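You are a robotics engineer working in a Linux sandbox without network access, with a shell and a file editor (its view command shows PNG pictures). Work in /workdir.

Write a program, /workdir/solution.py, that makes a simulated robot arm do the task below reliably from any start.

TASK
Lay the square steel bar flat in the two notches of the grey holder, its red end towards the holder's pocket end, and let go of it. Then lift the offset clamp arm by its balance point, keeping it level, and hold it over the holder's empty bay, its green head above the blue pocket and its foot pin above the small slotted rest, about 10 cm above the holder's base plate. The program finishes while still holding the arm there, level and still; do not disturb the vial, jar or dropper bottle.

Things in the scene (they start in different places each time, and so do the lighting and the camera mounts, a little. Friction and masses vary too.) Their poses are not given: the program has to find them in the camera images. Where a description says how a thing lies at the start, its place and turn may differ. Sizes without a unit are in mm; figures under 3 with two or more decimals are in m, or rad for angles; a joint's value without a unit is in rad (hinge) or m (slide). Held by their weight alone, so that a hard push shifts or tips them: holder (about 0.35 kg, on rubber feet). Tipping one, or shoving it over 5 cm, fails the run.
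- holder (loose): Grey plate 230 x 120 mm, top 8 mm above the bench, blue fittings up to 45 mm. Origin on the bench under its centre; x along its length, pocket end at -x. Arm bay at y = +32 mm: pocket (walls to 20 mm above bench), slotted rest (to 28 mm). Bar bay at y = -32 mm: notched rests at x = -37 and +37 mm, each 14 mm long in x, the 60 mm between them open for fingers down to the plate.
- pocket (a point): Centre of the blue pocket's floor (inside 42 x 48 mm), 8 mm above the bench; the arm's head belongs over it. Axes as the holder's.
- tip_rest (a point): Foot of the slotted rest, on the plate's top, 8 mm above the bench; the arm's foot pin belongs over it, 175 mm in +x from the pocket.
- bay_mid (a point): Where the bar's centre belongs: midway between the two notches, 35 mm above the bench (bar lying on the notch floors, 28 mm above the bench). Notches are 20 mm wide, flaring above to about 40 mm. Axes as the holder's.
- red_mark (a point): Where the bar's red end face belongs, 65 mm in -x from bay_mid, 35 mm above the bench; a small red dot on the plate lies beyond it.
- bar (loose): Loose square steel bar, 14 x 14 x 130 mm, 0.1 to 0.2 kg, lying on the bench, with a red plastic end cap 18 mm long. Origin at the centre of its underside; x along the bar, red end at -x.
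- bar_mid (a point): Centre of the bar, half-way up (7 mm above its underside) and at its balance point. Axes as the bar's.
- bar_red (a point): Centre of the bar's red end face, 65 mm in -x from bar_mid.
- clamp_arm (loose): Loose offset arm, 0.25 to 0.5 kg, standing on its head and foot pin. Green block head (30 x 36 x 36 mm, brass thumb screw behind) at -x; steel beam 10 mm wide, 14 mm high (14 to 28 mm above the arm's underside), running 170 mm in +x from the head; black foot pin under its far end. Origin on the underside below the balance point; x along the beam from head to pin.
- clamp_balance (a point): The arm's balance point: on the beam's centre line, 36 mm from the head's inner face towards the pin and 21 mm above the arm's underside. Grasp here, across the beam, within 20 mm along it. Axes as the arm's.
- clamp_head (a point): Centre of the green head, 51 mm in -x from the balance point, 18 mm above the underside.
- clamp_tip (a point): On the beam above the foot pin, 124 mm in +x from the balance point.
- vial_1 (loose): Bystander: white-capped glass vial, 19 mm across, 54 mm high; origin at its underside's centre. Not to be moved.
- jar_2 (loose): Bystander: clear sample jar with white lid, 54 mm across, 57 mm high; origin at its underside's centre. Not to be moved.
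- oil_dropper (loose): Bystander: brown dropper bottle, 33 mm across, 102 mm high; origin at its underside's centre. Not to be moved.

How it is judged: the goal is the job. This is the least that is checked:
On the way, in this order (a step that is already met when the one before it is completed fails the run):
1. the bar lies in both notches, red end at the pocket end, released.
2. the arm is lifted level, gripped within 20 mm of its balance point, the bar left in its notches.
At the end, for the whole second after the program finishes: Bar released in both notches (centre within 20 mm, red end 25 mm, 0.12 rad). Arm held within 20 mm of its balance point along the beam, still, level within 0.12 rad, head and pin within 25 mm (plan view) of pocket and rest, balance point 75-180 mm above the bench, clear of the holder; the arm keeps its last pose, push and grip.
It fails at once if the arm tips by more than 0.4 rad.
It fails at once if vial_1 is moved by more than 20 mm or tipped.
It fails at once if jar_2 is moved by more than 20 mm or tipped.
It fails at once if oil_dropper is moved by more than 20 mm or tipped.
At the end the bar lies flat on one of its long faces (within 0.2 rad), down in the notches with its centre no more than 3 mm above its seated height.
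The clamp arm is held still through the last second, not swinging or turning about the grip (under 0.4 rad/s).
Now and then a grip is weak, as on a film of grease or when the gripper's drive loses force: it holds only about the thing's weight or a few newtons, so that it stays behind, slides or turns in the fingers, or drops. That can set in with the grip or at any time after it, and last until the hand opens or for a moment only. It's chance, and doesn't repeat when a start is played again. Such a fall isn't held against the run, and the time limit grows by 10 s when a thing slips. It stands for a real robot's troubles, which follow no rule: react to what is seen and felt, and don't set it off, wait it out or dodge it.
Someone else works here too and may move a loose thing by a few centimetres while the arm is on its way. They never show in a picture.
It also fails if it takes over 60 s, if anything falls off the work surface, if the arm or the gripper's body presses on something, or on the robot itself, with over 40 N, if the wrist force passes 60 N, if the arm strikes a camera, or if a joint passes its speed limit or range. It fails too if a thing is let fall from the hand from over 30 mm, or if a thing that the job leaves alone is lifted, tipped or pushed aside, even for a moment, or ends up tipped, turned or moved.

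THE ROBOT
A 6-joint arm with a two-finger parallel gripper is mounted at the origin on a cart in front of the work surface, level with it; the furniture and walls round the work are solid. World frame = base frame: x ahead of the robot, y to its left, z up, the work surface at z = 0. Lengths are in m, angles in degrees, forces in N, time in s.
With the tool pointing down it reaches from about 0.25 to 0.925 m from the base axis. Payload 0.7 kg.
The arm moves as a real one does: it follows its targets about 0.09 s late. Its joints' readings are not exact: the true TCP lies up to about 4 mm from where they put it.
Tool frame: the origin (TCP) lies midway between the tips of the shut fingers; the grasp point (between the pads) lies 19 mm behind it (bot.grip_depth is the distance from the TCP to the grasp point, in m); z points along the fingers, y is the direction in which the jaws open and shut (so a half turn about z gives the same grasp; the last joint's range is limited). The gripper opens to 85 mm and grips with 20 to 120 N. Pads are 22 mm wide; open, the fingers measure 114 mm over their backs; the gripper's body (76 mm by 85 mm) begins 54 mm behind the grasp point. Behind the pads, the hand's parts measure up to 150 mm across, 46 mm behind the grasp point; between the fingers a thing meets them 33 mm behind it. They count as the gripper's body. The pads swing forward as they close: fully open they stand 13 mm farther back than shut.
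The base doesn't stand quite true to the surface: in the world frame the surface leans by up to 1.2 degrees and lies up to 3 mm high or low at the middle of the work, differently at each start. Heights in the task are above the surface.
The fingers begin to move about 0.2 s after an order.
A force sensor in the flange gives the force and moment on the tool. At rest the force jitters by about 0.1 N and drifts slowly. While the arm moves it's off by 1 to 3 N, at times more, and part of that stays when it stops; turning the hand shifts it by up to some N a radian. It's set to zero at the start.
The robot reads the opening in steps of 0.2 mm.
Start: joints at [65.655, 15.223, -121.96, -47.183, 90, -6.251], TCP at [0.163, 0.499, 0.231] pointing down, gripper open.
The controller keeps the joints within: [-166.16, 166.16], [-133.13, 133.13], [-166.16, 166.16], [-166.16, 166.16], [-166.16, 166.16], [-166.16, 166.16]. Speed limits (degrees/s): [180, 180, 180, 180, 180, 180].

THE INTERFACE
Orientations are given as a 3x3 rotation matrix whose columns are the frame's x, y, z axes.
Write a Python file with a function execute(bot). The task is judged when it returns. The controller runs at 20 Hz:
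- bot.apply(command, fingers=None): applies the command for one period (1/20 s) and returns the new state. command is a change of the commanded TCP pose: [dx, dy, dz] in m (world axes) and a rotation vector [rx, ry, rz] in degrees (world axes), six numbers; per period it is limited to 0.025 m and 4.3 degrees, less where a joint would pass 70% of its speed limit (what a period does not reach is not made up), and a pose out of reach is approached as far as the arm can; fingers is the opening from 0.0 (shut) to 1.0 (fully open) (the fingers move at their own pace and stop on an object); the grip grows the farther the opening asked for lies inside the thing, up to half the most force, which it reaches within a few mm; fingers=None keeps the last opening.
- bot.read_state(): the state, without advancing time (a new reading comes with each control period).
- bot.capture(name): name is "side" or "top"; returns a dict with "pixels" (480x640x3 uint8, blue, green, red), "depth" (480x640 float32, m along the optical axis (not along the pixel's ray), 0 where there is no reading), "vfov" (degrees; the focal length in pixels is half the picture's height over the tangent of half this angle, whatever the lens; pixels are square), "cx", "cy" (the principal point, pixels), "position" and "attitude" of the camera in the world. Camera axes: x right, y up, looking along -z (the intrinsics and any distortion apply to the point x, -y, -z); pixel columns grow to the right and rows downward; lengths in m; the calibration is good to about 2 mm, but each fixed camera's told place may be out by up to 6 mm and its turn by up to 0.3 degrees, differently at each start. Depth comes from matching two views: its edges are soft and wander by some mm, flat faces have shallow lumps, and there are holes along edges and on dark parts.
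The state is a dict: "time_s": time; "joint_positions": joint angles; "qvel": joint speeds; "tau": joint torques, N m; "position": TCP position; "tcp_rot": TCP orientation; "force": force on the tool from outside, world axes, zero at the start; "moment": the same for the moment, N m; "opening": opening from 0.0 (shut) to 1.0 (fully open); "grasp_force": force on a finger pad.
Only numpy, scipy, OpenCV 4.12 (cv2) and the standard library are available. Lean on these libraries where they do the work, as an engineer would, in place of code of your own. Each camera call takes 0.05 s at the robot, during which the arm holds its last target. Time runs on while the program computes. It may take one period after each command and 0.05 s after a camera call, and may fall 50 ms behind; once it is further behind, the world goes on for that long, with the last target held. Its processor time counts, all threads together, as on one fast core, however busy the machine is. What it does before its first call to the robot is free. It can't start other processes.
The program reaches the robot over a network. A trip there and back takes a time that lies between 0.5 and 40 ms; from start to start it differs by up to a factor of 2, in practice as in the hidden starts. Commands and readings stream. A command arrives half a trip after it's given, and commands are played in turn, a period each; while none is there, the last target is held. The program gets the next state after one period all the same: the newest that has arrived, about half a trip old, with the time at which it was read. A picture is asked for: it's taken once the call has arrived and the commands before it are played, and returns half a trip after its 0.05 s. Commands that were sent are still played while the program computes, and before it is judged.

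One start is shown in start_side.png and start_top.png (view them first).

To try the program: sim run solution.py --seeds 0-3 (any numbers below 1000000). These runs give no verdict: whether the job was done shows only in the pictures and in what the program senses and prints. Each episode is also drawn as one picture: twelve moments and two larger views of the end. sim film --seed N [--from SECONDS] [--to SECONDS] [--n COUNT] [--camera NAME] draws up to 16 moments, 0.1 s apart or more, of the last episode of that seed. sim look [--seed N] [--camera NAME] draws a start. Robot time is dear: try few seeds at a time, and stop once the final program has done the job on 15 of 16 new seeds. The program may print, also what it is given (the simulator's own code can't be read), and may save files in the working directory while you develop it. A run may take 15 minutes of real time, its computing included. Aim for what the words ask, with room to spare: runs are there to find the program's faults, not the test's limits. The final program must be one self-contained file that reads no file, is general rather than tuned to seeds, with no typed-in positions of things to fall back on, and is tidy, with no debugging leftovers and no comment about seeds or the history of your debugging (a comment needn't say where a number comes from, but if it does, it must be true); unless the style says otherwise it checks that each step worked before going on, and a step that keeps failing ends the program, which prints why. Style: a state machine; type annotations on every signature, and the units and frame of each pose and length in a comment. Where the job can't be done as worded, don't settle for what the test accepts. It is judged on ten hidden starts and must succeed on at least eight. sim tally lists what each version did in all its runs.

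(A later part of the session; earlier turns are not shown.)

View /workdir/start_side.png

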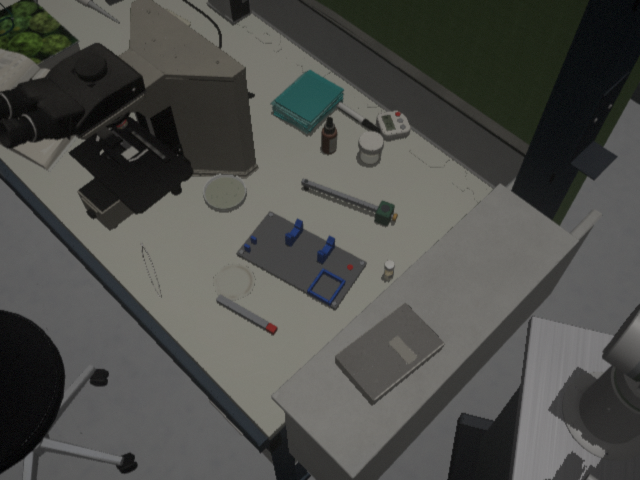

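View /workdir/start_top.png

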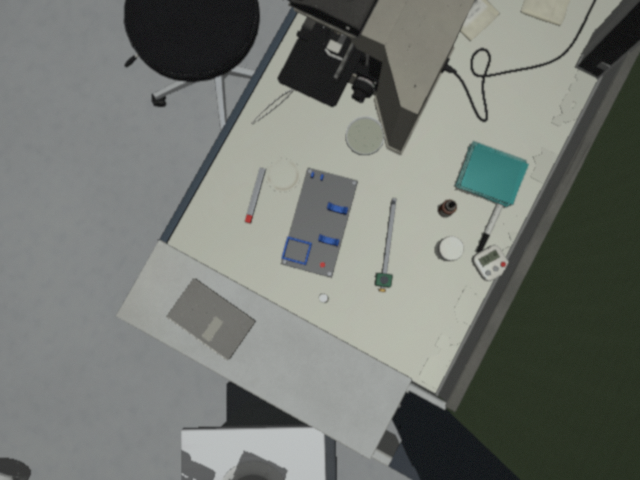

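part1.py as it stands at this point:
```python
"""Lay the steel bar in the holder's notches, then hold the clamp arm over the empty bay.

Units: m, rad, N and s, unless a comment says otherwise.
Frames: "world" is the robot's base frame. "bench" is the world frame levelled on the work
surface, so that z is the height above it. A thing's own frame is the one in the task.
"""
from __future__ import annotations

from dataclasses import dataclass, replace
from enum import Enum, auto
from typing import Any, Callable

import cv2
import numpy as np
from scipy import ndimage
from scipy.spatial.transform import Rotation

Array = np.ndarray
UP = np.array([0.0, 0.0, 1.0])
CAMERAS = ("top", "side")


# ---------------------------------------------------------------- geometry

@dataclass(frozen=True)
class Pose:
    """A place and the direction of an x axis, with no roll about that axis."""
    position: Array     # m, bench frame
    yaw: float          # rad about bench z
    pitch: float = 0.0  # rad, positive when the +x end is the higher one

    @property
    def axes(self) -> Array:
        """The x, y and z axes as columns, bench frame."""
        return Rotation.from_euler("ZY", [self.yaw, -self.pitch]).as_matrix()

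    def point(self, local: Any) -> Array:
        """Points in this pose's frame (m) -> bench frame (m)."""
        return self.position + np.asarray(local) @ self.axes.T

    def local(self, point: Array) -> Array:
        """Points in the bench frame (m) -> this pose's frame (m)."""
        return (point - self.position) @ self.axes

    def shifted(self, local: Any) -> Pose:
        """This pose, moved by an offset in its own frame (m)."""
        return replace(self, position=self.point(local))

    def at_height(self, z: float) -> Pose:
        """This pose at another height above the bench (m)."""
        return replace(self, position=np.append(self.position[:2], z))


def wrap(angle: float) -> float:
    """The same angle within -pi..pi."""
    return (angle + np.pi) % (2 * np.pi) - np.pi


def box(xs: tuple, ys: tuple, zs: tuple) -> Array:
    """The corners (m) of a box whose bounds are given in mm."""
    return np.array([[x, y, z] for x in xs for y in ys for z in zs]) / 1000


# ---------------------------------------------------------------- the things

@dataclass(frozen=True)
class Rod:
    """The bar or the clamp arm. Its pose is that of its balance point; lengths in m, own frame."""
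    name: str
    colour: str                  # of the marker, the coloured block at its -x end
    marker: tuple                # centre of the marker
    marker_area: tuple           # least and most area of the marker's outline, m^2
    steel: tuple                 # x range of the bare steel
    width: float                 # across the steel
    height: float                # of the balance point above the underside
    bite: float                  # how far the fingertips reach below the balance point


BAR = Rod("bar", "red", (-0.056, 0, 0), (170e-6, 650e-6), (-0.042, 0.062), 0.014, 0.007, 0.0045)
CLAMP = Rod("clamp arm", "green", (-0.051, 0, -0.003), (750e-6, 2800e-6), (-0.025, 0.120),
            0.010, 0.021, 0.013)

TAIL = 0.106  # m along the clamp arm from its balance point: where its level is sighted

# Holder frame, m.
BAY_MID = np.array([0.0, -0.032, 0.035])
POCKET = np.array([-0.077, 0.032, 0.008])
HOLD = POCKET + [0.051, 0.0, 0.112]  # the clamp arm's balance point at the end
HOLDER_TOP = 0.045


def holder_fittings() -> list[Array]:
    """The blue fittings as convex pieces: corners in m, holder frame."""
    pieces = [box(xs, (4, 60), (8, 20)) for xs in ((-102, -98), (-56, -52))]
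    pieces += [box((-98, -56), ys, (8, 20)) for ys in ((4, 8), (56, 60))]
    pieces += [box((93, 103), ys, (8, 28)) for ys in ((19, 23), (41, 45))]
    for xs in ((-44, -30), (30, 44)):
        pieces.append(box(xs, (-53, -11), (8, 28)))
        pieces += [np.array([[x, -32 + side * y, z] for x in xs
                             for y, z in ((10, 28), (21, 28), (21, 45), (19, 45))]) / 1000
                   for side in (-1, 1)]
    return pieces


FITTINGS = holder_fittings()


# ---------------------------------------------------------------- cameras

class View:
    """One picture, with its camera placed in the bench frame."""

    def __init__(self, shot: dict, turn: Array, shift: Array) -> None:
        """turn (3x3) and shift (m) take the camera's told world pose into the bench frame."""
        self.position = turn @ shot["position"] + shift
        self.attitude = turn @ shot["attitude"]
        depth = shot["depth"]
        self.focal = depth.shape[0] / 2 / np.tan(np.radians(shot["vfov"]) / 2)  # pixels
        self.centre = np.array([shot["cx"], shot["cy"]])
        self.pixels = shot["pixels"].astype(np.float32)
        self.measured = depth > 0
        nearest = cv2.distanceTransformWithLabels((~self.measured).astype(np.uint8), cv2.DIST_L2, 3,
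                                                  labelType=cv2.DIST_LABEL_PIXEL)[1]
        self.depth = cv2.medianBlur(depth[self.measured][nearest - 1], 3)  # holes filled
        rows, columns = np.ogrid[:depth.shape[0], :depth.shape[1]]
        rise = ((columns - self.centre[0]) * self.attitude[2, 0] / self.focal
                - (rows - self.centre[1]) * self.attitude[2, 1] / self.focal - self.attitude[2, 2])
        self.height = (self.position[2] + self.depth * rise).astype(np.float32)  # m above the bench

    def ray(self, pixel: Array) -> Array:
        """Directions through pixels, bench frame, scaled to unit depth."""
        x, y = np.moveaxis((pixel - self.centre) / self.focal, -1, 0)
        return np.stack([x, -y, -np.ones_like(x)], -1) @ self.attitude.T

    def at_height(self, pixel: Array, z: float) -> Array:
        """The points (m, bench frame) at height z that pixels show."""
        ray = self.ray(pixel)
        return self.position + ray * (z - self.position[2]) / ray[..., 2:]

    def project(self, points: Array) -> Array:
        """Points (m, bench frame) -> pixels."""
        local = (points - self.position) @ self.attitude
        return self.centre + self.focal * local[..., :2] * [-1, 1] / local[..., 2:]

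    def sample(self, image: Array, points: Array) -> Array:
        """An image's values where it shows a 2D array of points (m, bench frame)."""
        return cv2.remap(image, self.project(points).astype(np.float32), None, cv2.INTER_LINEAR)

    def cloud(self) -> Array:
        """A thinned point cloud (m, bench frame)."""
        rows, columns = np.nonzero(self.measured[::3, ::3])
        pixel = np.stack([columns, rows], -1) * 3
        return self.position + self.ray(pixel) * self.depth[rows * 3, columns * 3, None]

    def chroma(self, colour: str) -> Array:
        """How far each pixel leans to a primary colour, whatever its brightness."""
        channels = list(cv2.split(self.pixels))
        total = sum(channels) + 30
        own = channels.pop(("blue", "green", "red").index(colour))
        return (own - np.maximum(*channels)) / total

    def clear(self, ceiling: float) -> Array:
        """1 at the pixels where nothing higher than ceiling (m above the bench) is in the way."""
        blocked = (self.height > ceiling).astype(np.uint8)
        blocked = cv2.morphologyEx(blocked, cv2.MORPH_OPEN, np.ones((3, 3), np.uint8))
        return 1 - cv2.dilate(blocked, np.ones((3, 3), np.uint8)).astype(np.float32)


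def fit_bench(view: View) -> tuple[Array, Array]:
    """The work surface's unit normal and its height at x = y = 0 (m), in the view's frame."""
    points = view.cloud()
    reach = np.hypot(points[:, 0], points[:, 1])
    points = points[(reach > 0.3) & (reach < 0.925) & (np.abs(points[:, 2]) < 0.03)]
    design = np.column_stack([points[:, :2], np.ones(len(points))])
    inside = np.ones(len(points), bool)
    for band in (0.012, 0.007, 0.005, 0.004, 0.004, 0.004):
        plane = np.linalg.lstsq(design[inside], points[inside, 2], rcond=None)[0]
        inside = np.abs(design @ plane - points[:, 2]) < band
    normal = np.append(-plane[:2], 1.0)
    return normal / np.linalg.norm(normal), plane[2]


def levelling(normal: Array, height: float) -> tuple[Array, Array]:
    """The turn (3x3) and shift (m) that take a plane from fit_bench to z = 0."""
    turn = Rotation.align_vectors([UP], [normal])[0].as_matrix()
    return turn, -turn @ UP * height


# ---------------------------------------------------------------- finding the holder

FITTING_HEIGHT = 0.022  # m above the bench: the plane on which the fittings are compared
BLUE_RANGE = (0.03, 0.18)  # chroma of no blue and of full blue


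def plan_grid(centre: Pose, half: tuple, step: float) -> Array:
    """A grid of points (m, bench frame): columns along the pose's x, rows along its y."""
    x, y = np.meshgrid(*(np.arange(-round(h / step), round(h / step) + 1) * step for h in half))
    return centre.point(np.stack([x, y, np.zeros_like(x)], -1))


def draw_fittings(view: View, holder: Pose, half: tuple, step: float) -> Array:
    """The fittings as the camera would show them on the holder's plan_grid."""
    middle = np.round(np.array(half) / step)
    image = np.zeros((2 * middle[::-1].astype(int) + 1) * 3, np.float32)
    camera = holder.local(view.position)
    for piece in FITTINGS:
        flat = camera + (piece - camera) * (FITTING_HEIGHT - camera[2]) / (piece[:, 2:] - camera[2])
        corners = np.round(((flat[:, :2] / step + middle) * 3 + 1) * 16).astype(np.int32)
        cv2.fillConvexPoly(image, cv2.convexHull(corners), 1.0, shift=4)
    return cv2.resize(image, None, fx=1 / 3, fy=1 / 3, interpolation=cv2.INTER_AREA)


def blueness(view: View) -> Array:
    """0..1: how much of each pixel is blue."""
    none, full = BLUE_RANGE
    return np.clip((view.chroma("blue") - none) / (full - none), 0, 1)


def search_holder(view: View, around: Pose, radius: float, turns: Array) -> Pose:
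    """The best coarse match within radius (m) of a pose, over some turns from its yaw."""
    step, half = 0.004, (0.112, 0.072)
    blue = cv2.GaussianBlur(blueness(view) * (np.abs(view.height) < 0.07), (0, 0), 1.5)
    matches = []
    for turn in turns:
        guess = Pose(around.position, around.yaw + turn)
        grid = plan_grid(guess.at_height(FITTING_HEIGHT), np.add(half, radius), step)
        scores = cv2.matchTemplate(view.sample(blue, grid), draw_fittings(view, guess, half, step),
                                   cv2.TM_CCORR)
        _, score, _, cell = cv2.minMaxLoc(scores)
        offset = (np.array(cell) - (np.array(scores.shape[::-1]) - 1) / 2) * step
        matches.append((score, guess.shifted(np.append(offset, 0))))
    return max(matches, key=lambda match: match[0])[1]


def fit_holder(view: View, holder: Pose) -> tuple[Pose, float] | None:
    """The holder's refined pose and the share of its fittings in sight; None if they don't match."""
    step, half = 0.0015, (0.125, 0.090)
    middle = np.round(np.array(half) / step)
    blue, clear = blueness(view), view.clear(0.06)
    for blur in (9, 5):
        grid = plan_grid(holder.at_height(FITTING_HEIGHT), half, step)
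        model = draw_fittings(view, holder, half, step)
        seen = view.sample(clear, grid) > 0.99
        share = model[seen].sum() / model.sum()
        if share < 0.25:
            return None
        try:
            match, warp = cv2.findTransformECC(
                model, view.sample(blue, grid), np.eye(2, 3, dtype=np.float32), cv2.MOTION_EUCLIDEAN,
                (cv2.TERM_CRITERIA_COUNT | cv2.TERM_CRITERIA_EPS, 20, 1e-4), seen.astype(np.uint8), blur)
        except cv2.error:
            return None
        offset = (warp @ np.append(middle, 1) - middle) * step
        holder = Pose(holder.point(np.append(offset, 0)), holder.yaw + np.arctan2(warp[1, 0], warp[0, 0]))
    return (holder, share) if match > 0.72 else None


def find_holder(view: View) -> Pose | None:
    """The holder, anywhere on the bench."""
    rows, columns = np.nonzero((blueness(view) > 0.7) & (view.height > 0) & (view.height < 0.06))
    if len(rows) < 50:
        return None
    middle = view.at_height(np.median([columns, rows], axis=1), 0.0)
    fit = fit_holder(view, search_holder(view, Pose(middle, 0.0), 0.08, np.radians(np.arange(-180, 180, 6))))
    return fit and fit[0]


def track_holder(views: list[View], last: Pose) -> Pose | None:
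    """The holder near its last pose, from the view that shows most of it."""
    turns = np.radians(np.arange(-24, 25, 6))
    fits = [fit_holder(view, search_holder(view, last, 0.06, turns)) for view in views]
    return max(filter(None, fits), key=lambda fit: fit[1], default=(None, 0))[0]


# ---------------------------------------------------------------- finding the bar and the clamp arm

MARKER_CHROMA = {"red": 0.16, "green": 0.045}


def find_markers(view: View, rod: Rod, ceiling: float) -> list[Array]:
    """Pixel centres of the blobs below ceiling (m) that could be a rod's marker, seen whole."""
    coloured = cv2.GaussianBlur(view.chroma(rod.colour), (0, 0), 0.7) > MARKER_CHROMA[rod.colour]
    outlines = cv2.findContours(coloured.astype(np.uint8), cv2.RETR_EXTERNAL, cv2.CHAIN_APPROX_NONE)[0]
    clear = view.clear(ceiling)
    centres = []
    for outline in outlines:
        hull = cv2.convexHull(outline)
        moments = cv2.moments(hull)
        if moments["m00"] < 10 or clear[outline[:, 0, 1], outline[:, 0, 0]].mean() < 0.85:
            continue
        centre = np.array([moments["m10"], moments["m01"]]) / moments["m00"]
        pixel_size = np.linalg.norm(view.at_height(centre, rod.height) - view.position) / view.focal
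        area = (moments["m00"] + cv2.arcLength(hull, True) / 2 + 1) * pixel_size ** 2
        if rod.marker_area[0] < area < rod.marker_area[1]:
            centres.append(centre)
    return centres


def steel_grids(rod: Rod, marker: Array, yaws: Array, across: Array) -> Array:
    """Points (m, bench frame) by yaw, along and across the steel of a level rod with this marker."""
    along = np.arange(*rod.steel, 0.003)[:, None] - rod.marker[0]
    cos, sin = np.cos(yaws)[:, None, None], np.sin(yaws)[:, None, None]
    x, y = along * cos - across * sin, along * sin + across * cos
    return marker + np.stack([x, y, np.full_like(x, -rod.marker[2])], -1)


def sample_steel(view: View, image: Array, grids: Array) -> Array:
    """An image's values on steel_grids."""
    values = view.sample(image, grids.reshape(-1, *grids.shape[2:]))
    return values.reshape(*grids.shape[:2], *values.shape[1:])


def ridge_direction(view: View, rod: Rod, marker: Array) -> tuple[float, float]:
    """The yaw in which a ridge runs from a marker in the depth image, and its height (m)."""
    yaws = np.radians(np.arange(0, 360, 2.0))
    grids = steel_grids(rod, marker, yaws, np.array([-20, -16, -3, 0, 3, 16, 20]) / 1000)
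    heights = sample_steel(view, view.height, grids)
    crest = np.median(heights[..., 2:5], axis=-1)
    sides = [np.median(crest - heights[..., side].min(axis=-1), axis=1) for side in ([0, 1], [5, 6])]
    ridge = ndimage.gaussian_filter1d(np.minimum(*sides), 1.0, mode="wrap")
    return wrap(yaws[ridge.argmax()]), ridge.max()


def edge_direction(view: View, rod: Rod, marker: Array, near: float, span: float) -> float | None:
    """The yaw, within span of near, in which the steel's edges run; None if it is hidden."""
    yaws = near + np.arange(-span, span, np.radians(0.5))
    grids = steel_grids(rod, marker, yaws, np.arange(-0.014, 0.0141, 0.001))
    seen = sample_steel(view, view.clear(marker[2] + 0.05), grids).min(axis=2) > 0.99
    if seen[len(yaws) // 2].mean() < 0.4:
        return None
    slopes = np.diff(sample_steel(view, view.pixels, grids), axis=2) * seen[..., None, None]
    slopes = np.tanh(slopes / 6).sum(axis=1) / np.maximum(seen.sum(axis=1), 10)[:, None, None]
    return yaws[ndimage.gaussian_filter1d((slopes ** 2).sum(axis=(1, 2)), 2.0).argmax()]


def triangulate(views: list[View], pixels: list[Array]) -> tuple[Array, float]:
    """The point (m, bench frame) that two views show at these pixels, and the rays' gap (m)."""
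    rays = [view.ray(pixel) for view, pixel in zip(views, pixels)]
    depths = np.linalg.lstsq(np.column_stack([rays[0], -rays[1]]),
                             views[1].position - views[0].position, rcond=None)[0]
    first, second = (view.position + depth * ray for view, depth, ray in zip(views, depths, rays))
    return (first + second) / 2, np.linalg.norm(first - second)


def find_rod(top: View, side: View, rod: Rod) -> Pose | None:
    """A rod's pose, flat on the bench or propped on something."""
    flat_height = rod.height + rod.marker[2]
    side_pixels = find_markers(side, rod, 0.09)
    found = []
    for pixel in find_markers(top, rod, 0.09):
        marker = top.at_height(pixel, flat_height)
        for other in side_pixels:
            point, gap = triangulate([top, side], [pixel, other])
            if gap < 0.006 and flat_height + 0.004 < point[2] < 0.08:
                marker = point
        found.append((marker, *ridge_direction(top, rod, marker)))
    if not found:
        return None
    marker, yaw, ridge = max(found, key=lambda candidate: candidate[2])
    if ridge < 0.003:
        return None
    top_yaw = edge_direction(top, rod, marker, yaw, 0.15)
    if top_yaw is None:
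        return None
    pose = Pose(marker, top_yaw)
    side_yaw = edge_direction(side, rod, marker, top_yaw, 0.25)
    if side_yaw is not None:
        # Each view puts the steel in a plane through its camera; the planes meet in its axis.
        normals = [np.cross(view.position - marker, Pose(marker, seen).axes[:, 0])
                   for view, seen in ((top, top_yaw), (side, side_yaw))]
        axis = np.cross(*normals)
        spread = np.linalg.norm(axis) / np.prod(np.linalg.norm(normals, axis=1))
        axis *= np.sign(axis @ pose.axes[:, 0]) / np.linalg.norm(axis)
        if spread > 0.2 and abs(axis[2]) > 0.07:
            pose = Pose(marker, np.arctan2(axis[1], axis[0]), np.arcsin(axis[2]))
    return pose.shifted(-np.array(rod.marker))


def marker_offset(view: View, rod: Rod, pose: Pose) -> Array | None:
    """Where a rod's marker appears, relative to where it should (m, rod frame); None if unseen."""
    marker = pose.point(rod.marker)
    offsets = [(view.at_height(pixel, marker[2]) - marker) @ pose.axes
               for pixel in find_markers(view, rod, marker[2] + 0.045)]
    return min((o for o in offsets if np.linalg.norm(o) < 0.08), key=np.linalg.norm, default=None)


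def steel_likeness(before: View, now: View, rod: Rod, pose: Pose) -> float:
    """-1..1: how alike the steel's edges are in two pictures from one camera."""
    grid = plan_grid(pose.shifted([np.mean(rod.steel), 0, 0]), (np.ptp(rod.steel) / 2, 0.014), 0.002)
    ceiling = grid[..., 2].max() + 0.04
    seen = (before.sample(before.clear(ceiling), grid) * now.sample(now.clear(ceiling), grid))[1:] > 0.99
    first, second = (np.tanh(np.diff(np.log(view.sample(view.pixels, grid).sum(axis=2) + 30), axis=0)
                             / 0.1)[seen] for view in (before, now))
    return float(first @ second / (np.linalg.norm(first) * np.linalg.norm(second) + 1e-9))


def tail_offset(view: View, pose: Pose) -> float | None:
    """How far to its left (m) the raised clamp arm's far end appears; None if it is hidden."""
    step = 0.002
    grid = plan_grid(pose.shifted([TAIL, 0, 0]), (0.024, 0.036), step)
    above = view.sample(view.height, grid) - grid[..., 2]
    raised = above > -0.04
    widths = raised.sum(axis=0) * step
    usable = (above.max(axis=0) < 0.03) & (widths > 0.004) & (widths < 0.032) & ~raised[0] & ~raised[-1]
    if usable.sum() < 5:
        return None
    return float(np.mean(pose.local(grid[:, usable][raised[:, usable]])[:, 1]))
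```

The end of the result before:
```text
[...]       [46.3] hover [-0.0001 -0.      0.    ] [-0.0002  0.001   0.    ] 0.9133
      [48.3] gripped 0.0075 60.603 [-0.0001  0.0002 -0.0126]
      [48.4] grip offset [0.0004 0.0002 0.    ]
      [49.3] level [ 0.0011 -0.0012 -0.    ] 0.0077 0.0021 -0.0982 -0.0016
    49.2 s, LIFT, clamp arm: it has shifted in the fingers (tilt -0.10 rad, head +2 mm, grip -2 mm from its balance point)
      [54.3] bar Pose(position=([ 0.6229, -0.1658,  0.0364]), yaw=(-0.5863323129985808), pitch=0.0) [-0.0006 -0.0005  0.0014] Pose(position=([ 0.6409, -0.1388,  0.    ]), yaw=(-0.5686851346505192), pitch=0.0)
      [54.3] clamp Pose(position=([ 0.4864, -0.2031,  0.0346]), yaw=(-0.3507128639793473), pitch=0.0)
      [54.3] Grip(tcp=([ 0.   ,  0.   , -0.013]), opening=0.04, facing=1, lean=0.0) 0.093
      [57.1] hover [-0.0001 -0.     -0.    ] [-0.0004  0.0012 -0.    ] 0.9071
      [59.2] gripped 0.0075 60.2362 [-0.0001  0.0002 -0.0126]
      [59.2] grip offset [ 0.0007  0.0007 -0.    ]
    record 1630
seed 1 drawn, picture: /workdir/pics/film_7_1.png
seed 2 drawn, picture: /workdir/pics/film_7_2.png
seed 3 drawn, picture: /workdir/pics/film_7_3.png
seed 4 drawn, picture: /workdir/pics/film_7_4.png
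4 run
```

```bash
cd /workdir; ls -la data/*.pkl; cat > ld.py <<'E'
import pickle,glob
from part1 import *
def load(n):
    f=f'data/r{n}.pkl'
    try: return pickle.load(open(f,'rb'))
    except Exception:
        u=pickle._Unpickler(open(f,'rb'))
        try: u.load()
        except Exception: pass
        sh=[v for v in u.memo.values() if isinstance(v,tuple) and len(v)==3 and isinstance(v[0],str) and isinstance(v[2],dict) and 'pixels' in v[2]]
        return [],sh
def views(n):
    log,shots=load(n)
    L={n:levelling(*fit_bench(View(c,np.eye(3),np.zeros(3)))) for n,s,c in shots[:2]}
    V=[View(c,*L[n]) for n,s,c in shots]
    H=find_holder(V[0]);Hs=track_holder([V[1]],H)
    for v,(nm,s,c) in zip(V,shots):
        v.position+=(H.position-Hs.position)*(.5 if nm=='side' else -.5);v.name=nm;v.t=s['time_s'];v.s=s
    return V,Pose((H.position+Hs.position)/2,H.yaw)
E
cat > dev7.py <<'E'
from ld import *
rows=[]
for n,items in((3580,[(0.2,BAR,(.6442,.091,.007),-.376),(19.5,CLAMP,(.5468,-.1923,.021),-.5728),(25.7,CLAMP,(.5468,-.1923,.093),-.5728)]),(1630,[(14.8,CLAMP,(.4864,-.2017,.021),-.3158),(38.4,CLAMP,(.4864,-.2017,.08),-.333)])):
    V,H=views(n)
    for t,rod,p,yaw in items:
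        r=[]
        for nm in CAMERAS:
            v=min((v for v in V if v.name==nm),key=lambda v:abs(v.t-t))
            g=plan_grid(Pose(np.array(p),yaw).shifted([.02,0,0]),(.13,.04),.0005)
            r.append(255*(v.sample(v.pixels,g)/255)**.7);r[-1][80,::8]=(0,0,255)
        r.append(cv2.applyColorMap(np.clip((v.sample(v.height,g)-p[2]+.08)/.12*255,0,255).astype(np.uint8),cv2.COLORMAP_TURBO))
        rows.append(np.hstack(r))
cv2.imwrite('data/o.png',np.vstack(rows).astype(np.uint8))
E
python3 dev7.py
```

View /workdir/data/o.png

```text
-rw-r--r-- 1 agent agent  8603684 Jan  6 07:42 data/p0.pkl
-rw-r--r-- 1 agent agent  8603684 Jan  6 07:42 data/p1.pkl
-rw-r--r-- 1 agent agent 47615306 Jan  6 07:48 data/r0.pkl
-rw-r--r-- 1 agent agent 65280619 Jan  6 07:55 data/r1630.pkl
-rw-r--r-- 1 agent agent 67108864 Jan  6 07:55 data/r3580.pkl
-rw-r--r-- 1 agent agent 39070299 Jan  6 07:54 data/r8958.pkl
-rw-r--r-- 1 agent agent 32551164 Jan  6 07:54 data/r9098.pkl
```

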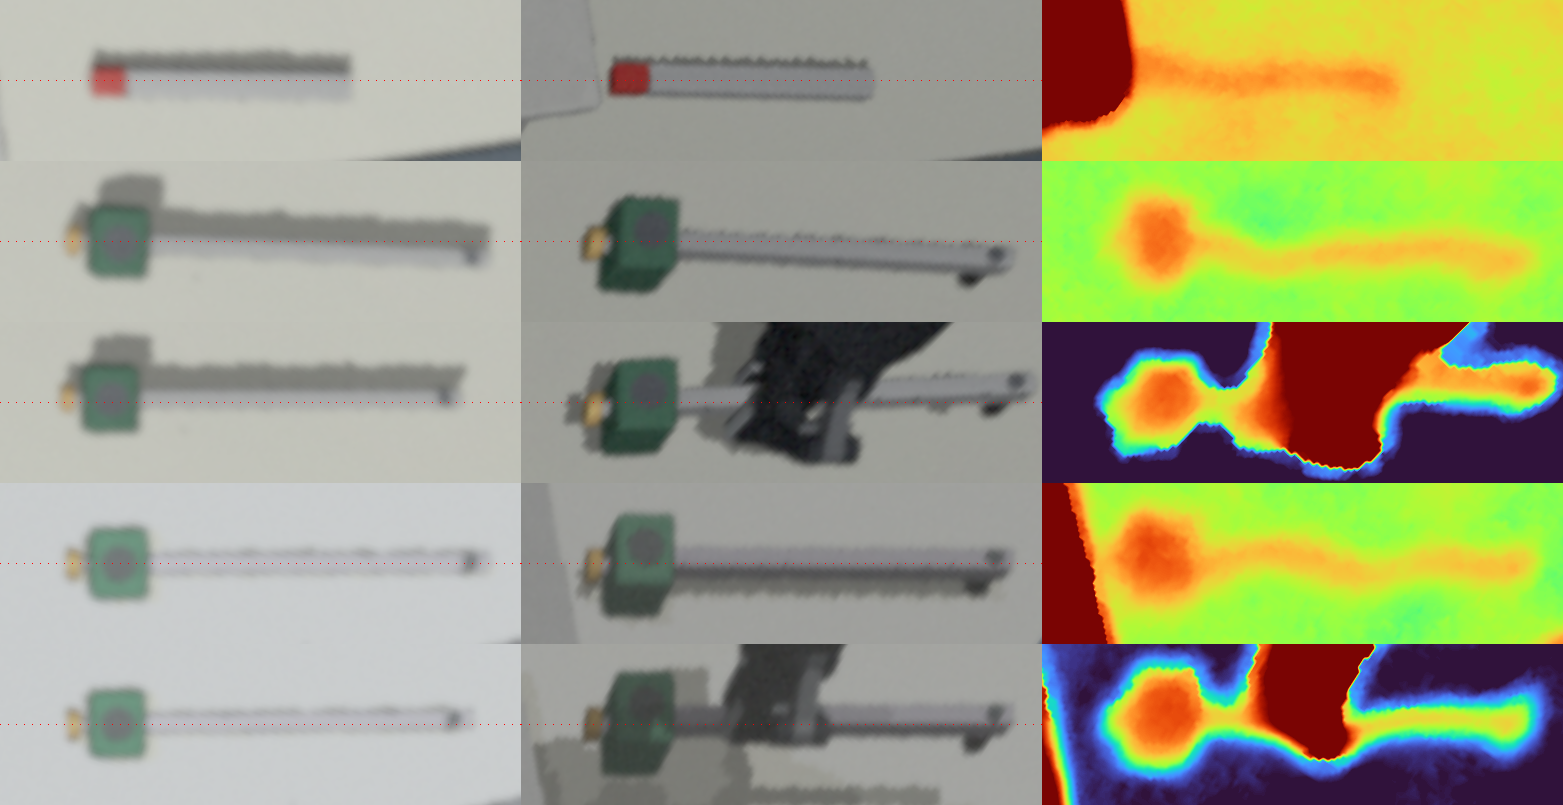

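```bash
cd /workdir; cat > dev8.py <<'E'
from ld import *
T=[]
for n in(0,9098,8958,3580,1630):
    V,H=views(n);C=find_rod(V[0],V[1],CLAMP);r=[]
    S=[v for v in V if v.name=='side' and abs(v.s['opening']*85-8.4)<1.3]
    for v,p in[(V[0],C.point(CLAMP.marker)),(V[1],C.point(CLAMP.marker))]+[(v,Pose(v.s['position'],azimuth) .point([-.051,0,.01])) for v in(S[0],S[1],S[-1]) for azimuth in[np.arctan2(v.s['tcp_rot'][1,0],v.s['tcp_rot'][0,0])]]:
        c=np.round(v.project(p)).astype(int);sl=np.s_[c[1]-22:c[1]+22,c[0]-22:c[0]+22]
        b,g,rr=cv2.split(cv2.GaussianBlur(v.pixels,(0,0),.8));ch=((g-np.maximum(b,rr)*.5-rr*.5)/(b+g+rr+10))[sl]
        r.append(np.hstack([255*(v.pixels[sl]/255)**.7,cv2.applyColorMap(np.clip(ch/.15*255,0,255).astype(np.uint8),cv2.COLORMAP_TURBO)]))
    T.append(np.hstack(r))
cv2.imwrite('data/o.png',cv2.resize(np.vstack(T).astype(np.uint8),None,fx=4,fy=4,interpolation=0))
E
python3 dev8.py
```

View /workdir/data/o.png

```text
Traceback (most recent call last):
  File "/workdir/dev8.py", line 6, in <module>
    for v,p in[(V[0],C.point(CLAMP.marker)),(V[1],C.point(CLAMP.marker))]+[(v,Pose(v.s['position'],azimuth) .point([-.051,0,.01])) for v in(S[0],S[1],S[-1]) for azimuth in[np.arctan2(v.s['tcp_rot'][1,0],v.s['tcp_rot'][0,0])]]:
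                     ^^^^^^^
AttributeError: 'NoneType' object has no attribute 'point'
```

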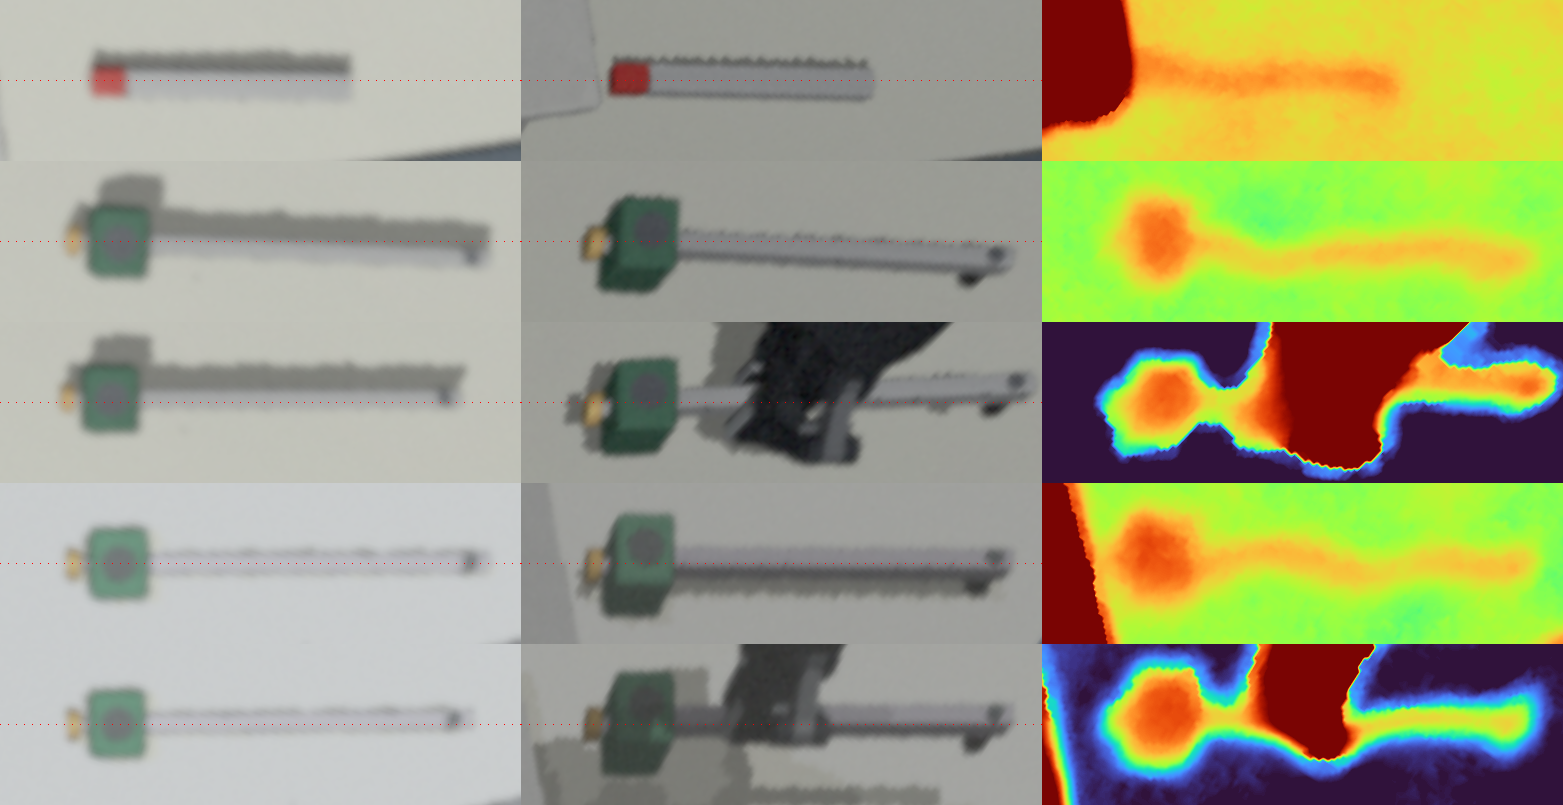

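```bash
cd /workdir; sed -i 's/C=find_rod(V\[0\],V\[1\],CLAMP);r=\[\]/print(n,find_rod(V[0],V[1],CLAMP),find_markers(V[0],CLAMP,.09));r=[]/; s/^    for v,p in\[/    C=Pose(S[0].s["position"],np.arctan2(S[0].s["tcp_rot"][1,0],S[0].s["tcp_rot"][0,0])).at_height(.02)\n    for v,p in[/' dev8.py; python3 dev8.py
```

View /workdir/data/o.png

```text
0 Pose(position=array([ 0.53017534, -0.30513611,  0.021     ]), yaw=np.float64(-0.21981317007977283), pitch=0.0) [array([380.77057613, 277.98971193])]
9098 Pose(position=array([ 0.42617138, -0.26320499,  0.021     ]), yaw=np.float64(-0.3245329251994328), pitch=0.0) [array([350.74175824, 310.53388278])]
8958 None []
3580 Pose(position=array([ 0.5468843 , -0.19229662,  0.01532385]), yaw=np.float64(-0.5728351086510901), pitch=np.float64(-0.11116276893024161)) [array([319.14861996, 262.06900212])]
1630 Pose(position=array([ 0.48628271, -0.20160972,  0.03423566]), yaw=np.float64(-0.3158062789394611), pitch=0.0) [array([323.08681672, 301.59485531])]
```

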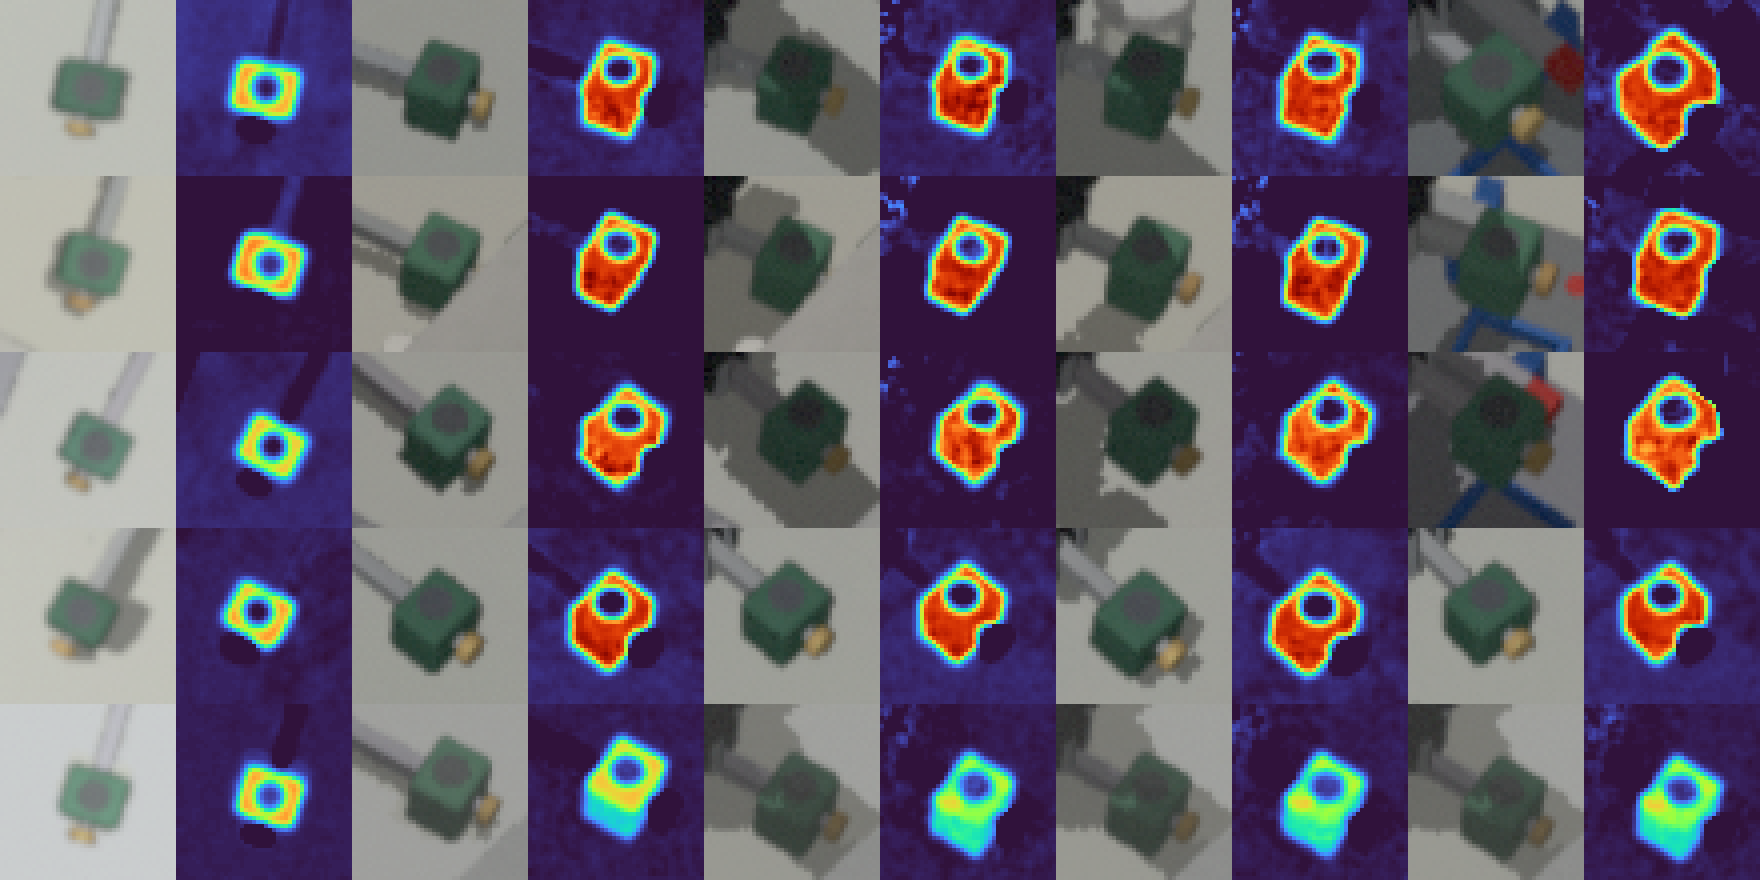

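```bash
cd /workdir; python3 - <<'E'
import re
s=open('part1.py').read()
def sub(name,new):
    global s
    m=re.search(r'^( *)def '+name+r'\(.*?(?=^\n\n(?:def|class|#|@|[A-Z])|^\n\1def |\Z)',s,re.S|re.M)
    s=s[:m.start()]+new+s[m.end():]
sub('chroma','''    def chroma(self, colour: str) -> Array:
        """How far each pixel leans to a colour, whatever its brightness and the tint of the light."""
        blue, green, red = cv2.split(cv2.GaussianBlur(self.pixels, (0, 0), 0.7))
        if colour == "red":
            excess = np.minimum(red - green, red - 2 * green + blue)  # leaves out brass
        elif colour == "green":
            excess = green - (red + np.maximum(blue, red)) / 2
        else:
            excess = blue - np.maximum(green, red)
        chroma = excess / (blue + green + red + 15)
        tint = np.median(chroma[::4, ::4][np.abs(self.height[::4, ::4]) < 0.008])
        return chroma - max(float(tint), 0.0)
''')
s=s.replace('MARKER_CHROMA = {"red": 0.16, "green": 0.045}','MARKER_CHROMA = {"red": 0.11, "green": 0.024}')
s=s.replace("(blueness(view) > 0.7)","(blueness(view) > 0.4)")
sub('find_markers','''def find_markers(view: View, rod: Rod, ceiling: float) -> list[Array]:
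    """Pixel centres of the whole blobs below ceiling (m) that could be a rod's marker, largest first."""
    coloured = (view.chroma(rod.colour) > MARKER_CHROMA[rod.colour]).astype(np.uint8)
    coloured = cv2.morphologyEx(coloured, cv2.MORPH_OPEN, np.ones((3, 3), np.uint8))
    clear = view.clear(ceiling)
    blobs = []
    for outline in cv2.findContours(coloured, cv2.RETR_EXTERNAL, cv2.CHAIN_APPROX_NONE)[0]:
        hull = cv2.convexHull(outline)
        moments = cv2.moments(hull)
        if moments["m00"] < 10 or clear[outline[:, 0, 1], outline[:, 0, 0]].mean() < 0.8:
            continue
        centre = np.array([moments["m10"], moments["m01"]]) / moments["m00"]
        pixel_size = view.depth[round(centre[1]), round(centre[0])] / view.focal
        area = (moments["m00"] + cv2.arcLength(hull, True) / 2 + 1) * pixel_size ** 2
        AREAS.append((area, centre))
        if rod.marker_area[0] < area < rod.marker_area[1]:
            blobs.append((area, centre))
    return [centre for _, centre in sorted(blobs, key=lambda blob: -blob[0])]
''')
s=s.replace('MARKER_CHROMA =','AREAS = []\nMARKER_CHROMA =')
sub('steel_grids','''def fan_grids(pivot: Array, yaws: Array, along: Array, across: Array) -> Array:
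    """Level grids of points (m, bench frame) turned about a pivot, indexed by yaw, along and across."""
    cos, sin = np.cos(yaws)[:, None, None], np.sin(yaws)[:, None, None]
    x, y = along[:, None] * cos - across * sin, along[:, None] * sin + across * cos
    return pivot + np.stack([x, y, np.zeros_like(x)], -1)
''')
s=s.replace('sample_steel','sample_fan').replace('on steel_grids','on fan_grids')
s=s.replace("grids = steel_grids(rod, marker, yaws, np.array([-20, -16, -3, 0, 3, 16, 20]) / 1000)","grids = fan_grids(marker, yaws, np.arange(*rod.steel, 0.003) - rod.marker[0],\n                      np.array([-20, -16, -3, 0, 3, 16, 20]) / 1000)")
sub('edge_direction','''def edge_direction(view: View, rod: Rod, marker: Array, near: float, span: float) -> float | None:
    """The yaw, within span of near, in which the steel's edges run; None if it is hidden."""
    yaws = near + np.arange(-span, span, 0.006)
    middle = Pose(marker, near).point(np.array([np.mean(rod.steel), 0, 0]) - rod.marker)
    across = np.arange(-0.022, 0.0221, 0.0012)
    grids = fan_grids(middle, yaws, np.arange(*rod.steel, 0.003) - np.mean(rod.steel), across)
    seen = view.sample(view.clear(marker[2] + 0.05), grids[len(yaws) // 2])[:, 8:-8].min(axis=1) > 0.99
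    if seen.mean() < 0.6:
        return None
    brightness = np.log(view.pixels.sum(axis=2) + 30)
    slopes = np.tanh(np.diff(sample_fan(view, brightness, grids[:, seen]), axis=2) / 0.05).mean(axis=1)
    sharpness = slopes ** 2 @ np.hanning(len(across) - 1)
    return yaws[ndimage.gaussian_filter1d(sharpness, 2.0).argmax()]
''')
sub('find_rod','''def marker_point(top: View, side: View, pixel: Array, side_pixels: list[Array], floor: float) -> Array:
    """A marker's centre (m, bench frame): at height floor, unless the side view shows it higher."""
    sightings = [triangulate([top, side], [pixel, other]) for other in side_pixels]
    for point, gap in sightings:
        if gap < 0.005 and floor + 0.004 < point[2] < 0.08:
            return point
    return top.at_height(pixel, floor)


def find_rod(top: View, side: View, rod: Rod, holder: Pose) -> Pose | None:
    """A rod's pose, flat on the bench or lying on the holder."""
    floor = rod.height + rod.marker[2]
    side_pixels = find_markers(side, rod, 0.09)
    for pixel in find_markers(top, rod, 0.09):
        marker = marker_point(top, side, pixel, side_pixels, floor)
        yaw, ridge = ridge_direction(top, rod, marker)
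        top_yaw = edge_direction(top, rod, marker, yaw, 0.15) if ridge > 0.003 else None
        if top_yaw is not None:
            break
    else:
        return None

    pose = Pose(marker, top_yaw)
    spine = holder.local(pose.point(np.linspace(0, rod.steel[1] - rod.marker[0], 20)[:, None] * [1, 0, 0]))
    if not np.any(np.all(np.abs(spine[:, :2]) < PLATE_HALF + 0.008, axis=1)):
        return Pose(top.at_height(pixel, floor), top_yaw).shifted(-np.array(rod.marker))

    side_yaw = edge_direction(side, rod, marker, top_yaw, 0.3)
    if side_yaw is not None:
        # Each view puts the steel in a plane through its camera; the planes meet in its axis.
        normals = [np.cross(view.position - marker, Pose(marker, seen).axes[:, 0])
                   for view, seen in ((top, top_yaw), (side, side_yaw))]
        axis = np.cross(*normals)
        spread = np.linalg.norm(axis) / np.prod(np.linalg.norm(normals, axis=1))
        axis *= np.sign(axis @ pose.axes[:, 0]) / np.linalg.norm(axis)
        rise = max(axis[2], (floor - marker[2]) / (rod.steel[1] - rod.marker[0]))  # not into the bench
        if spread > 0.2 and abs(rise) > 0.04:
            pose = Pose(marker, np.arctan2(axis[1], axis[0]), np.arcsin(rise))
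    return pose.shifted(-np.array(rod.marker))
''')
sub('tail_offset','''def pin_offset(view: View, pose: Pose) -> float | None:
    """How far to its left (m) the clamp arm's black foot pin appears; None if it isn't seen."""
    grid = plan_grid(pose.shifted(PIN), (0.016, 0.024), 0.001)
    brightness = np.log(view.pixels.max(axis=2) + 10)
    around = cv2.morphologyEx(brightness, cv2.MORPH_CLOSE, np.ones((9, 9), np.uint8))
    darkness = view.sample(cv2.GaussianBlur(around - brightness, (0, 0), 1.0), grid)
    darkness *= view.sample(view.clear(pose.position[2] + 0.03), grid)
    _, peak, _, (column, row) = cv2.minMaxLoc(darkness)
    AREAS.append((peak, pose.local(grid[row, column])))
    return pose.local(grid[row, column])[1] if peak > 0.3 else None
''')
s=s.replace("TAIL = 0.106  # m along the clamp arm from its balance point: where its level is sighted","PIN = np.array([0.124, 0.0, -0.018])  # m, clamp arm's frame: the part of its pin that shows below the beam")
s=s.replace("HOLDER_TOP = 0.045","PLATE_HALF = np.array([0.115, 0.060])\nHOLDER_TOP = 0.045")
open('part1.py','w').write(s)
E
cat > dev9.py <<'E'
from ld import *
import part1,sys
np.set_printoptions(precision=1,suppress=True,linewidth=200)
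for n in sys.argv[1:]:
    V,H=views(n);print('==',n)
    for i in range(len(V)-1):
        if V[i].name=='top' and V[i+1].name=='side' and V[i].s['position'][1]>.15:
          for rod in(BAR,CLAMP):
            AREAS.clear();p=find_rod(V[i],V[i+1],rod,H)
            if p is None: print(rod.name,'NONE',[(round(a*1e6),c) for a,c in AREAS]);continue
            ar=[round(a*1e6) for a,c in AREAS if a>1e-4];m=p.point(rod.marker);o=marker_offset(V[i+1],rod,p)
            print(f'{V[i].t:.1f}',rod.name,p.position*1000,round(p.yaw,3),round(p.pitch,3),'side dyaw',round((edge_direction(V[i+1],rod,m,p.yaw,.3) or 9)-p.yaw,3),o if o is None else o*1000,'ridge',round(ridge_direction(V[i],rod,m)[1]*1000),ar)
    for v in V:
        if v.name=='side' and 5<v.s['opening']*85<10:
            R=v.s['tcp_rot'];p=Pose(v.s['position']+[0,0,.013],np.arctan2(R[1,0],R[0,0]));o=marker_offset(v,CLAMP,p)
            if o is not None: p=p.shifted(o)
            pin_offset(v,p);print('   held',round(v.t,1),round(p.position[2],3),o if o is None else o*1000,round(AREAS[-1][0],2),AREAS[-1][1]*1000)
E
python3 dev9.py 0 9098 8958 3580 1630
```

```text
== 0
0.1 bar [622.6  -9.3   7. ] -0.704 0.0 side dyaw 0.006 [-0.7 -1.1  0. ] ridge 10 [286, 247, 135, 208]
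0.1 clamp arm [ 530.2 -305.    21. ] -0.217 0.0 side dyaw 0.006 [0.8 0.6 0. ] ridge 17 [1491, 245, 14072, 11610, 1145, 15818]
15.1 bar [ 534.1 -154.2   34.8] -0.604 0.0 side dyaw 0.006 [ 0.1  0.1 -0. ] ridge 22 [117, 410, 248, 136, 321]
15.1 clamp arm [ 530.3 -305.    21. ] -0.217 0.0 side dyaw 0.006 [0.8 0.5 0. ] ridge 16 [1488, 14011, 11630, 1151, 15807]
   held 20.4 0.022 [ 1.1 -1.7  0. ] 1.33 [124.   0. -18.]
   held 21.8 0.125 [ 1.1 -0.5 -0. ] 1.46 [124.   0. -18.]
   held 23.9 0.124 [ 1.8  1.8 -0. ] 1.06 [124.   1. -18.]
== 9098
0.1 bar [650. -54.   7.] -0.444 0.0 side dyaw -0.006 [-0.2  0.1  0. ] ridge 11 [328, 140, 424, 140, 249]
0.1 clamp arm [ 426.  -263.2   21. ] -0.332 0.0 side dyaw 0.0 [1.6 0.  0. ] ridge 14 [1409, 14170, 9474, 1174, 16359]
0.1 bar [650.  -53.9   7. ] -0.443 0.0 side dyaw -0.006 [-0.2  0.1  0. ] ridge 10 [327, 140, 416, 140, 249]
0.1 clamp arm [ 426.1 -262.9   21. ] -0.326 0.0 side dyaw -0.006 None ridge 13 [14217, 9591, 1171, 16408]
15.1 bar [ 547.5 -211.9   35.7] -0.226 0.0 side dyaw 0.0 [0.3 0.1 0. ] ridge 23 [139, 367, 414, 139, 335]
15.1 clamp arm [ 426.1 -262.9   21. ] -0.326 0.0 side dyaw -0.006 None ridge 14 [1416, 14161, 9565, 1176, 16409]
   held 20.2 0.024 None 1.45 [123.   1. -18.]
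   held 21.3 0.096 [-1.4  0.7  0. ] 1.51 [125.  -2. -18.]
   held 22.9 0.121 [-0.  -1.3  0. ] 1.34 [124.  -1. -18.]
== 8958
0.1 bar [627.5 -62.4   7. ] -0.444 0.0 side dyaw -0.006 [0.8 0.3 0. ] ridge 8 [309, 106, 218]
0.1 clamp arm [ 483.8 -251.3   21. ] -0.49 0.0 side dyaw 0.0 [0.2 0.2 0. ] ridge 14 [1527, 14084, 17011, 1059, 15537]
0.1 bar [627.5 -62.3   7. ] -0.443 0.0 side dyaw -0.006 [0.8 0.3 0. ] ridge 8 [308, 106, 217]
0.1 clamp arm [ 483.8 -251.2   21. ] -0.489 0.0 side dyaw 0.0 [0.2 0.2 0. ] ridge 14 [1522, 14194, 17038, 1056, 15522]
6.5 bar [614.9 -40.7   7. ] -0.443 0.0 side dyaw -0.006 [0.8 0.2 0. ] ridge 10 [294, 109, 216]
6.5 clamp arm [ 483.8 -251.2   21. ] -0.489 0.0 side dyaw 0.0 [0.2 0.4 0. ] ridge 14 [1535, 118, 14161, 16908, 1057, 15563]
20.2 bar [ 572.9 -189.2   34.8] -0.379 0.0 side dyaw 0.0 [-0. -0. -0.] ridge 23 [109, 416, 263]
20.2 clamp arm [ 483.8 -251.2   21. ] -0.489 0.0 side dyaw 0.0 [0.2 0.5 0. ] ridge 14 [1532, 14147, 17038, 1058, 15581]
   held 25.4 0.018 [ 0.9 -5.6 -0. ] 1.54 [124.  -1. -18.]
   held 26.5 0.091 [ 2.5 -5.9  0. ] 1.41 [124.  -1. -18.]
   held 28.1 0.12 [ 2.9 -3.5 -0. ] 1.38 [124.  -2. -18.]
== 3580
0.1 bar [644.7  91.9   7. ] -0.356 0.0 side dyaw 0.0 [ 0.2 -0.7  0. ] ridge 10 [284, 116, 315, 238]
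0.1 clamp arm [ 548.2 -190.6   21. ] -0.53 0.0 side dyaw 0.006 [0.5 0.5 0. ] ridge 14 [1453, 14142, 14053, 1132, 16039]
0.1 bar [644.6  91.6   7. ] -0.361 0.0 side dyaw 0.006 [ 0.2 -0.7  0. ] ridge 10 [285, 115, 305, 238]
0.1 clamp arm [ 548.5 -190.5   21. ] -0.525 0.0 side dyaw 0.006 [0.3 0.5 0. ] ridge 14 [1461, 14170, 14011, 1146, 16027]
6.0 bar [662.1  82.7   7. ] -0.355 0.0 side dyaw 0.0 [-0.6 -0.9  0. ] ridge 10 [306, 116, 303, 257]
6.0 clamp arm [ 548.3 -190.8   21. ] -0.531 0.0 side dyaw 0.006 [0.3 0.3 0. ] ridge 14 [1454, 14194, 13967, 1147, 16040]
19.5 bar [575.6 -89.7  36.4] -0.551 0.0 side dyaw 0.006 [0.2 0.1 0. ] ridge 20 [117, 374, 302, 278]
19.5 clamp arm [ 548.2 -190.6   21. ] -0.53 0.0 side dyaw 0.006 [0.5 0.5 0. ] ridge 14 [1452, 14073, 14080, 1138, 16048]
30.8 bar [575.4 -90.   36.4] -0.557 0.0 side dyaw 0.012 [0.2 0.1 0. ] ridge 21 [371, 279, 101, 280]
30.8 clamp arm [ 547.6 -191.8   21. ] -0.571 0.0 side dyaw 0.006 [1.  0.6 0. ] ridge 16 [1487, 14100, 14039, 1144, 15987]
42.2 bar [575.6 -89.8  36.3] -0.553 0.0 side dyaw 0.006 [0.2 0.1 0. ] ridge 24 [116, 374, 304, 279]
42.2 clamp arm [ 547.3 -192.5   21. ] -0.605 0.0 side dyaw 0.006 [ 1.1  0.2 -0. ] ridge 15 [1455, 14035, 14031, 1158, 16029]
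53.5 bar [575.6 -89.7  36.4] -0.551 0.0 side dyaw 0.006 [0.2 0.1 0. ] ridge 22 [116, 371, 313, 279]
53.5 clamp arm [ 546.9 -193.4   21. ] -0.639 0.0 side dyaw 0.006 [0.6 1.1 0. ] ridge 15 [1476, 14022, 14003, 1157, 16040]
   held 24.7 0.013 [ 5.2  2.  -0. ] 1.07 [124.   3. -18.]
   held 25.8 0.092 [ 0.6  5.3 -0. ] 1.06 [136.  -6. -18.]
   held 36.0 0.013 [5.1 2.1 0. ] 1.04 [124.   2. -18.]
   held 37.1 0.092 [ 0.6  5.8 -0. ] 1.09 [135.  -6. -18.]
   held 47.4 0.013 [ 4.9  2.8 -0. ] 1.07 [123.   2. -18.]
   held 48.5 0.091 [ 0.6  5.5 -0. ] 1.11 [134.  -4. -18.]
   held 58.7 0.013 [5.2 3.1 0. ] 0.99 [124.   3. -18.]
== 1630
0.1 bar [705.5  53.    7. ] -0.601 0.0 side dyaw 0.006 [-1.5 -0.9  0. ] ridge 11 [275, 125, 119, 257]
0.1 clamp arm [ 486.7 -201.7   21. ] -0.32 0.0 side dyaw 0.012 [ 1.  -1.9  0. ] ridge 14 [1401, 14042, 17952, 1093, 109, 15682]
0.1 bar [705.5  53.    7. ] -0.601 0.0 side dyaw 0.006 [-1.5 -0.9  0. ] ridge 11 [276, 125, 120, 257]
0.1 clamp arm [ 486.7 -201.7   21. ] -0.32 0.0 side dyaw 0.012 [ 1.  -2.1  0. ] ridge 14 [1397, 14100, 18001, 1095, 277, 15619]
14.8 bar [ 622.9 -165.8   35.6] -0.581 0.0 side dyaw 0.006 [-0.1 -0.   0. ] ridge 23 [125, 347, 120, 291]
14.8 clamp arm [ 486.7 -201.7   21. ] -0.32 0.0 side dyaw 0.012 [ 1. -2.  0.] ridge 13 [1386, 14076, 17826, 1095, 147, 15703]
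23.6 bar [ 622.9 -165.9   35.9] -0.583 0.0 side dyaw 0.006 [0. 0. 0.] ridge 22 [124, 339, 119, 291]
23.6 clamp arm [ 486.8 -202.    21. ] -0.326 0.0 side dyaw 0.012 [ 0.8 -1.9  0. ] ridge 15 [1403, 14093, 18075, 1081, 15651]
32.5 bar [ 622.8 -165.9   35.9] -0.584 0.0 side dyaw 0.006 [0. 0. 0.] ridge 21 [124, 342, 119, 293]
32.5 clamp arm [ 486.6 -202.5   21. ] -0.338 0.0 side dyaw 0.012 [ 0.9 -1.9  0. ] ridge 14 [1406, 14135, 18067, 1088, 169, 15695]
43.3 bar [ 622.7 -165.3   36.9] -0.581 0.0 side dyaw 0.006 [0. 0. 0.] ridge 19 [124, 340, 120, 310]
43.3 clamp arm [ 486.7 -203.    21. ] -0.343 0.0 side dyaw 0.006 [ 0.8 -1.5  0. ] ridge 14 [1384, 14164, 18034, 1092, 131, 15670]
54.2 bar [ 622.5 -165.5   36.6] -0.587 0.0 side dyaw 0.012 [-0. -0.  0.] ridge 22 [125, 345, 120, 310]
54.2 clamp arm [ 486.8 -203.    21. ] -0.349 0.0 side dyaw 0.006 [ 0.8 -1.8  0. ] ridge 15 [1381, 14107, 18117, 1091, 15690]
   held 19.8 0.038 [-4.1  4.9 -0. ] 0.98 [122.   1. -18.]
   held 28.6 0.038 [-4.   4.5 -0. ] 1.03 [120.   1. -18.]
   held 37.5 0.038 [-4.2  4.6  0. ] 0.97 [121.   1. -18.]
   held 38.4 0.097 [-4.5  4.2 -0. ] 1.01 [120.   1. -18.]
   held 48.4 0.038 [-4.1  4.4  0. ] 0.96 [121.   2. -18.]
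   held 49.3 0.097 [-4.5  4.8 -0. ] 1.0 [120.   0. -18.]
   held 59.2 0.039 [-4.4  4.4 -0. ] 0.97 [122.   2. -18.]
```

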